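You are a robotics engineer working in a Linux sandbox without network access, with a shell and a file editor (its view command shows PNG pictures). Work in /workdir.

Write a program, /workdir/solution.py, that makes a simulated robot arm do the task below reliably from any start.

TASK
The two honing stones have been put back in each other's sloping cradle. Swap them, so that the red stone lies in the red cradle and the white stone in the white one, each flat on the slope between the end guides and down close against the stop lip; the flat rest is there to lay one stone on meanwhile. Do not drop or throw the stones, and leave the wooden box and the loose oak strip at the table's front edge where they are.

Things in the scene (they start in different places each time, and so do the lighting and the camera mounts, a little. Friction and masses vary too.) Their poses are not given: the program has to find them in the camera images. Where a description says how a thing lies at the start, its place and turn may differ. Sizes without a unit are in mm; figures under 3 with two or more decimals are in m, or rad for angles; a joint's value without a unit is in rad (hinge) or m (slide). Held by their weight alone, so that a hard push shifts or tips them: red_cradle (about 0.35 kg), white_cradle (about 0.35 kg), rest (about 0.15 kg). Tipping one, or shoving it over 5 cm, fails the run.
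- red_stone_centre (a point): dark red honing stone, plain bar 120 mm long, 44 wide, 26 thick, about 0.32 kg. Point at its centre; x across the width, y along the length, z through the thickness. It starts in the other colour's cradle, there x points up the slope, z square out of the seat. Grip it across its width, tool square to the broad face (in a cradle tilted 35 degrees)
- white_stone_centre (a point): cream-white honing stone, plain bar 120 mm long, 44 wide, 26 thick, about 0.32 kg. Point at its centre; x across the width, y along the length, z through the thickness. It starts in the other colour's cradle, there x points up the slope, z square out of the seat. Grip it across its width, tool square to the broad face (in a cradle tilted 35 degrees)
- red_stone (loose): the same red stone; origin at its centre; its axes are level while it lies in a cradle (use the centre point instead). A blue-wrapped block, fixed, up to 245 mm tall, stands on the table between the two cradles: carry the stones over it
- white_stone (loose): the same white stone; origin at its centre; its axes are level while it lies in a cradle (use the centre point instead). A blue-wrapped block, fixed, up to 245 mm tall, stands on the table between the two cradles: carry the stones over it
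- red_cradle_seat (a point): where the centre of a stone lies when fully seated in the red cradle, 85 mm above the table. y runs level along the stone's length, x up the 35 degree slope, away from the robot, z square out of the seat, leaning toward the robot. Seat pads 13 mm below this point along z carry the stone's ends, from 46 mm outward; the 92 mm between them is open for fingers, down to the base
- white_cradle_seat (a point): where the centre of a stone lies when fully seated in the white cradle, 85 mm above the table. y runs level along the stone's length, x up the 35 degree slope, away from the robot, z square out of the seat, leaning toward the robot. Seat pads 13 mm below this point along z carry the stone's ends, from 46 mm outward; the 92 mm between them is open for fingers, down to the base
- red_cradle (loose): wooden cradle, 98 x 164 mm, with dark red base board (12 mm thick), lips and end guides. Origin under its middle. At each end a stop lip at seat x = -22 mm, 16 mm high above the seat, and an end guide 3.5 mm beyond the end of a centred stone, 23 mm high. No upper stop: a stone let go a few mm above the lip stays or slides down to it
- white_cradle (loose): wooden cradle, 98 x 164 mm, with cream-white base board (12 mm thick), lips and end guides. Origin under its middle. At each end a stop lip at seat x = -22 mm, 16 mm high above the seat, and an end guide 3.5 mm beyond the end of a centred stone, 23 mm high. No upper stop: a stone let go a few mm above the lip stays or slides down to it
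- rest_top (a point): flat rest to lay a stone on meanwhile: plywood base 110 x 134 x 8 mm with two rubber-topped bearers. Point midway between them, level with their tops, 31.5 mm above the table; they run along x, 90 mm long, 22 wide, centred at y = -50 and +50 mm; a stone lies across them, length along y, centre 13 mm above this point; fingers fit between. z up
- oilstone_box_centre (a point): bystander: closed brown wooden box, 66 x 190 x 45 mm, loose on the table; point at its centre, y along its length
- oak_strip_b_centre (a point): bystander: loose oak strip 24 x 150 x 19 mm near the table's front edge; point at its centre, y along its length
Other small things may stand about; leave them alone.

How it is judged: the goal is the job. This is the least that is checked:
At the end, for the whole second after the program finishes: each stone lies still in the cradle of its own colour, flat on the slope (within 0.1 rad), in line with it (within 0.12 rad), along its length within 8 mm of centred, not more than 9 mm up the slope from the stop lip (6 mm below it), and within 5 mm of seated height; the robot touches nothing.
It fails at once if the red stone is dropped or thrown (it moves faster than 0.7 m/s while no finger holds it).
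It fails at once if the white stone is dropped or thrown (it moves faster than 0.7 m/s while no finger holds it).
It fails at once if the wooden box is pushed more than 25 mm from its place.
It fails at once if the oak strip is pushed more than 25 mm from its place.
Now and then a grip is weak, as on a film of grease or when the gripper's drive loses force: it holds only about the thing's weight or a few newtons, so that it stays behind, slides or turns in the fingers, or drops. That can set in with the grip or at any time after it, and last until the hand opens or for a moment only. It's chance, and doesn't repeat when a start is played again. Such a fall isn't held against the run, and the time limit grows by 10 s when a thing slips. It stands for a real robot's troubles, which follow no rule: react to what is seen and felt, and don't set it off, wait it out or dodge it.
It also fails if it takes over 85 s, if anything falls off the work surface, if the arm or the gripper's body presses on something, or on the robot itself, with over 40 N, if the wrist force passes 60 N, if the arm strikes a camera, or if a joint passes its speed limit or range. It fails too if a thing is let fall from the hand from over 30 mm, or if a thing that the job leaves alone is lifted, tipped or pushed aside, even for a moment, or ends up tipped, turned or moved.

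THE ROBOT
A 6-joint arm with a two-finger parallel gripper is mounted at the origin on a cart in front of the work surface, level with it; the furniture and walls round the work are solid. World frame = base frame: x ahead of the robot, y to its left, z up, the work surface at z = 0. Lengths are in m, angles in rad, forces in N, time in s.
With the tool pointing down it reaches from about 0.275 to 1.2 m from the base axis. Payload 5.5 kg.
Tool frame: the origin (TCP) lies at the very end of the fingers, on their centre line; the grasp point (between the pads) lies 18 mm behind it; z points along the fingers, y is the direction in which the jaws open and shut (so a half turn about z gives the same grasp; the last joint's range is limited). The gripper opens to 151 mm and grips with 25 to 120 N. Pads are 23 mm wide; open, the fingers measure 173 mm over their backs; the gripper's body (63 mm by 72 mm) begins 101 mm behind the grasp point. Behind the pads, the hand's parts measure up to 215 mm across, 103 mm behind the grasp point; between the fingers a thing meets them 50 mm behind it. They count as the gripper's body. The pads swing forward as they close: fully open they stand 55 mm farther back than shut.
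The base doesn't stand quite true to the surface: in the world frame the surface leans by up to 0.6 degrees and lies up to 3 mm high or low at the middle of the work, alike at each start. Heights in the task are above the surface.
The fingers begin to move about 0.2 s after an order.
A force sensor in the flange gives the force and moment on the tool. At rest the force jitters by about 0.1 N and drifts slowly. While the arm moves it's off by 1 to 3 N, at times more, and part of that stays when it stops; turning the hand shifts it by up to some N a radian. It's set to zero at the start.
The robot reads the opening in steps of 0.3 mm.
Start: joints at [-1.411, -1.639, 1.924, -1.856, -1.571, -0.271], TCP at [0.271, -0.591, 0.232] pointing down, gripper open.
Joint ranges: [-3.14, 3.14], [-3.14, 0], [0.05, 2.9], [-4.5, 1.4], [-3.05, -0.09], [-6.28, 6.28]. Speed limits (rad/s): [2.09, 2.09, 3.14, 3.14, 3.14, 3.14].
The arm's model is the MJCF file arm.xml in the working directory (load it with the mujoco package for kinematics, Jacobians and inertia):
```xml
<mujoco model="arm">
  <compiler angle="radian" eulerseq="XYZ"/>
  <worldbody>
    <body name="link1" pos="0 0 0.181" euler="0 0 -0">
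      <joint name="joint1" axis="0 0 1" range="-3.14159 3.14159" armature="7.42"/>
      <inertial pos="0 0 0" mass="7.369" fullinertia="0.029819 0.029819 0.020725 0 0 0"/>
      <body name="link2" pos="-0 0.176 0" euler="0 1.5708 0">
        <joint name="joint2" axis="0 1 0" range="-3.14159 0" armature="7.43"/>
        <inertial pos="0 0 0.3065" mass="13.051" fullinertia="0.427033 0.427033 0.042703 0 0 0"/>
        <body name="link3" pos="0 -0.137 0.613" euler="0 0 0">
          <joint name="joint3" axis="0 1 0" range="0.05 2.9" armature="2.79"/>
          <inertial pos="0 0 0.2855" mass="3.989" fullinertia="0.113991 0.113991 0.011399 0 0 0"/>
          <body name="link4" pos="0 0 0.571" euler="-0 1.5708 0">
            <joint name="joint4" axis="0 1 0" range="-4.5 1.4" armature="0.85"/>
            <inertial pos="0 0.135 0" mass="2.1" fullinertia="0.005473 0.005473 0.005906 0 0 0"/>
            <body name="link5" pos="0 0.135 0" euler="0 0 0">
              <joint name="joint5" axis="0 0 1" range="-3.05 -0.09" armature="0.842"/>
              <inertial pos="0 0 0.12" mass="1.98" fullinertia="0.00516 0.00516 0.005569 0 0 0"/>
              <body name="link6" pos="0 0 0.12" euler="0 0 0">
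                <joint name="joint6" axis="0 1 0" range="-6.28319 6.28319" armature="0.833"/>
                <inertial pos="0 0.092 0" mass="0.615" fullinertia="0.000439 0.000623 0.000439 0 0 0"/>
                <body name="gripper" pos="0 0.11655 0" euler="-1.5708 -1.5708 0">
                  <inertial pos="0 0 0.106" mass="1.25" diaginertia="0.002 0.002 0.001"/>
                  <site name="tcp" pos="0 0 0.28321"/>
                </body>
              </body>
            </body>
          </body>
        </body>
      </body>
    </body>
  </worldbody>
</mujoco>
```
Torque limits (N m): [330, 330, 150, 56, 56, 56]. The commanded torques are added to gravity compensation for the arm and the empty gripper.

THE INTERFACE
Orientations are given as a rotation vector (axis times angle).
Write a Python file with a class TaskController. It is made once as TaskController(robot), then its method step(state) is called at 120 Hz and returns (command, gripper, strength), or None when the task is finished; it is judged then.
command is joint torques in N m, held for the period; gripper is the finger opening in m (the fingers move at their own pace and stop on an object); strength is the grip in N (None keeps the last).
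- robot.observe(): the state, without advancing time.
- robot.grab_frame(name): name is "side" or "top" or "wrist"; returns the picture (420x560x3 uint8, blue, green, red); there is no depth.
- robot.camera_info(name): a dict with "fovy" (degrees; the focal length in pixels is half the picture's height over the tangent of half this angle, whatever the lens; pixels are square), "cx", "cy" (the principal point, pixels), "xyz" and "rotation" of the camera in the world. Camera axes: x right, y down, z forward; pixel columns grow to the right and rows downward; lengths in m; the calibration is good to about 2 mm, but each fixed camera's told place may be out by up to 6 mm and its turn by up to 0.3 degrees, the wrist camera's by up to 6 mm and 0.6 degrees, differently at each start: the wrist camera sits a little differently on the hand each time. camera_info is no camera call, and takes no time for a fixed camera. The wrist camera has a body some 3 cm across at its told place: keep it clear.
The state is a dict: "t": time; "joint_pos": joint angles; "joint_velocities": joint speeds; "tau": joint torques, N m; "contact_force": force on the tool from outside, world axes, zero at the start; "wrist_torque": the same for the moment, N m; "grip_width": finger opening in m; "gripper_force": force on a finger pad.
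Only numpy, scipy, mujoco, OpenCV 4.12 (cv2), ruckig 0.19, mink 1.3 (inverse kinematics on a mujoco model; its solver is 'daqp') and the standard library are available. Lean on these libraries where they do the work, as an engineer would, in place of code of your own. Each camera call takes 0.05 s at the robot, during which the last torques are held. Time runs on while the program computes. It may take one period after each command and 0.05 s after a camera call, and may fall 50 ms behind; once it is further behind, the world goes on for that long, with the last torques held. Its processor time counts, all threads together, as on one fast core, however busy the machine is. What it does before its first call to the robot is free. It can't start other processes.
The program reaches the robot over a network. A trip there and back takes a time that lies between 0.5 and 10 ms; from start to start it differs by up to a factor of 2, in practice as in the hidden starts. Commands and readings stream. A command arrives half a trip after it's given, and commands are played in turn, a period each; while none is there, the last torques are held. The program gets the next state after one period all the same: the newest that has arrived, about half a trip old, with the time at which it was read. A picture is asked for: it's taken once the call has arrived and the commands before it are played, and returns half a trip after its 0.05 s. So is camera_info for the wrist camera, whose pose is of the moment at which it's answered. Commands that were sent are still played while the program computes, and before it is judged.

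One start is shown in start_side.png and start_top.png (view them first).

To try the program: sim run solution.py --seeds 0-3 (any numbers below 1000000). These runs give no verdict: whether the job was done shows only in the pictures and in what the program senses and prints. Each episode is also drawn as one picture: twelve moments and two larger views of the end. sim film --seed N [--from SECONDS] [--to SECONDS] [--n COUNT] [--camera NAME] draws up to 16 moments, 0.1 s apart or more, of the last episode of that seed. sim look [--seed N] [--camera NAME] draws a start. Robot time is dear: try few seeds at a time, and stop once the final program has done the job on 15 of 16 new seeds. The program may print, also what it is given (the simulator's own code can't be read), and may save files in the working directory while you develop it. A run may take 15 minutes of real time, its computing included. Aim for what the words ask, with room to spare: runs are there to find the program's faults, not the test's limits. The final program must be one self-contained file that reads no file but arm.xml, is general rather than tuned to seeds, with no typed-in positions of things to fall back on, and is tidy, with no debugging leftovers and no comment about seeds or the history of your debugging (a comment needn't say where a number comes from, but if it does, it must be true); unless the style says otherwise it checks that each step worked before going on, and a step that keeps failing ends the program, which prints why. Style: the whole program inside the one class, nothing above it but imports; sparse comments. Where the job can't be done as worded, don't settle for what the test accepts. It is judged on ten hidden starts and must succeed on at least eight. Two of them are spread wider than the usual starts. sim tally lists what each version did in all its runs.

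View /workdir/start_side.png

View /workdir/start_top.png

```bash
cd /workdir; ls -la; cat arm.xml; sim --help; sim run --help; sim look --help; sim film --help; nproc; python -V
```

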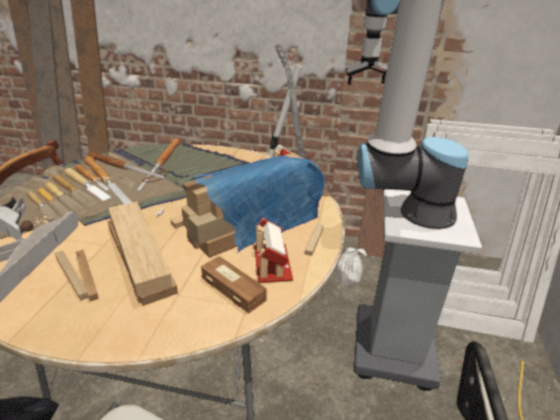

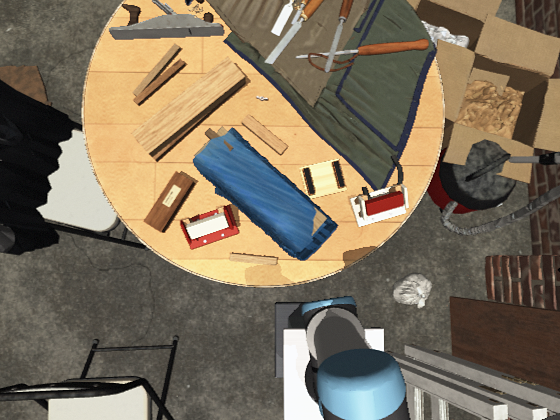

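```text
total 764
drwxr-xr-x  3 agent agent   4096 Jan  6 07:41 .
drwxr-xr-x 23 root  root    4096 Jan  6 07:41 ..
-rw-r--r--  1 agent agent   1917 Jan  1  1970 arm.xml
drwxr-xr-x  2 agent agent   4096 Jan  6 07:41 pics
-rw-r--r--  1 agent agent 353766 Jan  1  1970 start_side.png
-rw-r--r--  1 agent agent 406670 Jan  1  1970 start_top.png
<mujoco model="arm">
  <compiler angle="radian" eulerseq="XYZ"/>
  <worldbody>
    <body name="link1" pos="0 0 0.181" euler="0 0 -0">
      <joint name="joint1" axis="0 0 1" range="-3.14159 3.14159" armature="7.42"/>
      <inertial pos="0 0 0" mass="7.369" fullinertia="0.029819 0.029819 0.020725 0 0 0"/>
      <body name="link2" pos="-0 0.176 0" euler="0 1.5708 0">
        <joint name="joint2" axis="0 1 0" range="-3.14159 0" armature="7.43"/>
        <inertial pos="0 0 0.3065" mass="13.051" fullinertia="0.427033 0.427033 0.042703 0 0 0"/>
        <body name="link3" pos="0 -0.137 0.613" euler="0 0 0">
          <joint name="joint3" axis="0 1 0" range="0.05 2.9" armature="2.79"/>
          <inertial pos="0 0 0.2855" mass="3.989" fullinertia="0.113991 0.113991 0.011399 0 0 0"/>
          <body name="link4" pos="0 0 0.571" euler="-0 1.5708 0">
            <joint name="joint4" axis="0 1 0" range="-4.5 1.4" armature="0.85"/>
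            <inertial pos="0 0.135 0" mass="2.1" fullinertia="0.005473 0.005473 0.005906 0 0 0"/>
            <body name="link5" pos="0 0.135 0" euler="0 0 0">
              <joint name="joint5" axis="0 0 1" range="-3.05 -0.09" armature="0.842"/>
              <inertial pos="0 0 0.12" mass="1.98" fullinertia="0.00516 0.00516 0.005569 0 0 0"/>
              <body name="link6" pos="0 0 0.12" euler="0 0 0">
                <joint name="joint6" axis="0 1 0" range="-6.28319 6.28319" armature="0.833"/>
                <inertial pos="0 0.092 0" mass="0.615" fullinertia="0.000439 0.000623 0.000439 0 0 0"/>
                <body name="gripper" pos="0 0.11655 0" euler="-1.5708 -1.5708 0">
                  <inertial pos="0 0 0.106" mass="1.25" diaginertia="0.002 0.002 0.001"/>
                  <site name="tcp" pos="0 0 0.28321"/>
                </body>
              </body>
            </body>
          </body>
        </body>
      </body>
    </body>
  </worldbody>
</mujoco>usage: sim [-h] {run,look,film,tally} ...

positional arguments:
  {run,look,film,tally}

options:
  -h, --help            show this help message and exit
usage: sim run [-h] [--seeds SEEDS] [--film] program

positional arguments:
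  program

options:
  -h, --help     show this help message and exit
  --seeds SEEDS
  --film
usage: sim look [-h] [--seed SEED] [--camera CAMERA]

options:
  -h, --help       show this help message and exit
  --seed SEED
  --camera CAMERA
usage: sim film [-h] [--seed SEED] [--from START] [--to STOP] [--n N]
                [--camera CAMERA]

options:
  -h, --help       show this help message and exit
  --seed SEED
  --from START
  --to STOP
  --n N
  --camera CAMERA
4
Python 3.13.15
```

```bash
cd /workdir; for s in 0 1 2 3 4 5 6 7 8 9 10 11; do sim look --seed $s --camera top; done; sim look --seed 0 --camera wrist; sim look --seed 0; ls pics; sim tally
```

```text
picture: /workdir/pics/look_1.png
picture: /workdir/pics/look_2.png
picture: /workdir/pics/look_3.png
picture: /workdir/pics/look_4.png
picture: /workdir/pics/look_5.png
picture: /workdir/pics/look_6.png
picture: /workdir/pics/look_7.png
picture: /workdir/pics/look_8.png
picture: /workdir/pics/look_9.png
picture: /workdir/pics/look_10.png
picture: /workdir/pics/look_11.png
picture: /workdir/pics/look_12.png
picture: /workdir/pics/look_13.png
picture: /workdir/pics/look_14.png
look_1.png
look_10.png
look_11.png
look_12.png
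look_13.png
look_14.png
look_2.png
look_3.png
look_4.png
look_5.png
look_6.png
look_7.png
look_8.png
look_9.png
no runs yet
```

```bash
cd /workdir; python -c "
import cv2,numpy as np
I=[cv2.imread(f'pics/look_{i}.png') for i in range(1,15)]
print([i.shape for i in I])
cv2.imwrite('m.png',np.vstack([np.hstack(I[r*3:r*3+3]) for r in range(4)]))
"
```

View /workdir/m.png

View /workdir/pics/look_13.png

```text
[(420, 560, 3), (420, 560, 3), (420, 560, 3), (420, 560, 3), (420, 560, 3), (420, 560, 3), (420, 560, 3), (420, 560, 3), (420, 560, 3), (420, 560, 3), (420, 560, 3), (420, 560, 3), (420, 560, 3), (420, 560, 3)]
```

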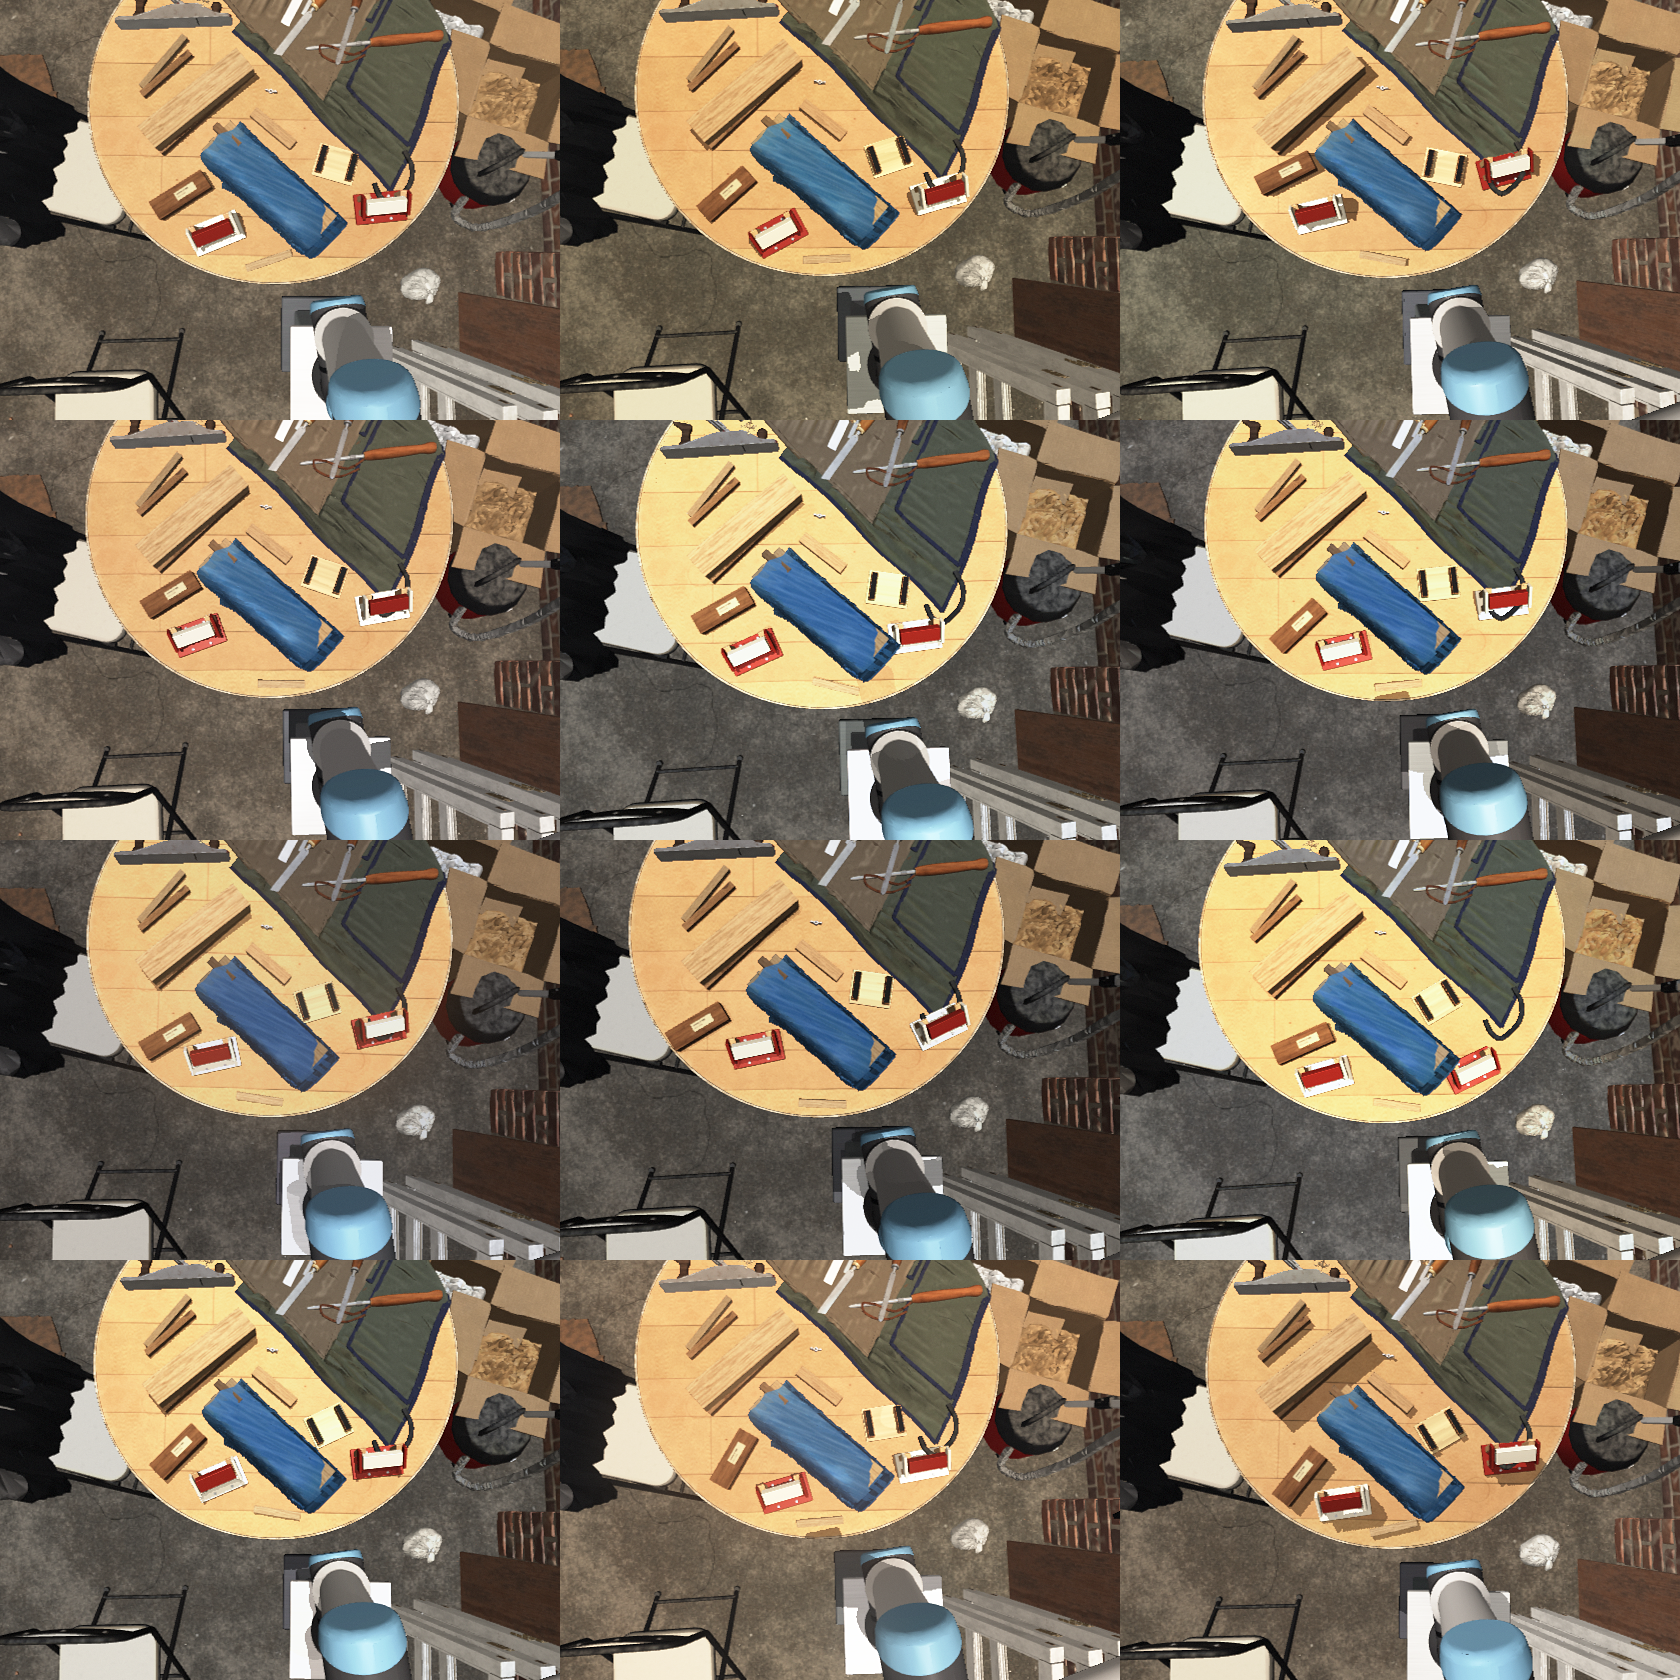

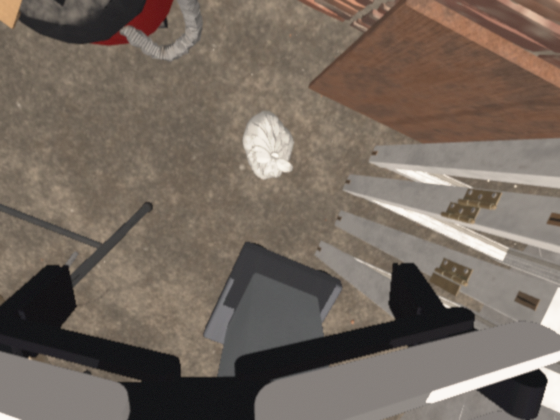

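```bash
cd /workdir; mkdir -p d; cat > p0.py <<'E'
import numpy as np, mujoco, cv2, pickle, time
from scipy.spatial.transform import Rotation as Ro
class TaskController:
    def __init__(s, robot):
        s.r=robot; s.m=mujoco.MjModel.from_xml_path('arm.xml'); s.d=mujoco.MjData(s.m); s.n=0
    def step(s, st):
        if s.n==0:
            print(st)
            s.d.qpos[:]=st['joint_pos']; mujoco.mj_forward(s.m,s.d)
            p=s.d.site_xpos[0]; R=s.d.site_xmat[0].reshape(3,3); print(p,R)
            out={}
            for c in ['top','side','wrist']:
                i=s.r.camera_info(c); print(c,i); out[c]=(i,s.r.grab_frame(c))
            print('cam in tool',R.T@(np.array(i['xyz'])-p), R.T@Ro.from_rotvec(i['rotation']).as_matrix())
            pickle.dump(out,open('d/p0.pkl','wb'))
        s.n+=1
        if s.n>3: print(st['t']); return None
        return np.zeros(6),0.15,None
E
sim run p0.py --seeds 0
```

```text
seed 0: ran (1.5 s)
  peaks (forces smoothed over 0.04 s; joint_speed as a share of its limit): {'wrist_N': 0.5, 'joint_speed': 0.0}
  printed:
    {'t': 0.0, 'joint_pos': array([-1.41100818, -1.63834104,  1.92517179, -1.8559872 , -1.57080143,
           -0.27101976]), 'joint_velocities': array([ 1.42103710e-03, -8.23836510e-04, -2.87731562e-03, -1.19468230e-03,
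           -2.36996564e-03, -9.25585354e-05]), 'tau': array([ 8.62307054e-02, -3.98678277e+01, -4.72763818e+01, -4.56571569e+00,
            1.86098089e-02,  8.92615721e-03]), 'contact_force': array([0., 0., 0.]), 'wrist_torque': array([-5.78733315e-05, -8.14296264e-04,  4.92576279e-04]), 'gripper_force': 0.0, 'grip_width': 0.150876}
    [ 0.27132569 -0.58998728  0.23109938] [[ 4.17608157e-01 -9.08627181e-01 -2.70463203e-04]
     [-9.08625833e-01 -4.17608021e-01  1.62390052e-03]
     [-1.58846776e-03 -4.32404250e-04 -9.99998645e-01]]
    top {'fovy': 51.68072985770577, 'cx': 275.1663468942056, 'cy': 211.35379134626322, 'xyz': array([0.4117603 , 0.20458751, 1.3930486 ]), 'rotation': array([-2.18455519,  2.17905678, -0.07616244])}
    side {'fovy': 54.38858473301551, 'cx': 275.9562745439057, 'cy': 207.8180073477479, 'xyz': array([0.25937674, 1.30931272, 0.75066422]), 'rotation': array([-0.25741899,  2.62485616, -1.50881266])}
    wrist {'fovy': 55.452951189926246, 'cx': 278.6279966206068, 'cy': 212.06952826717813, 'xyz': array([ 0.2899982 , -0.6865844 ,  0.45415525]), 'rotation': array([ 0.64530857, -2.9485432 , -0.53805958])}
    cam in tool [ 0.09521411  0.02327693 -0.22321749] [[-8.45032263e-05 -9.36187561e-01 -3.51500845e-01]
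     [ 9.99999799e-01  1.41703326e-04 -6.17819570e-04]
     [ 6.28203835e-04 -3.51500826e-01  9.36187361e-01]]
    0.1917
seed 0 drawn, picture: /workdir/pics/film_1_0.png
1 run
```

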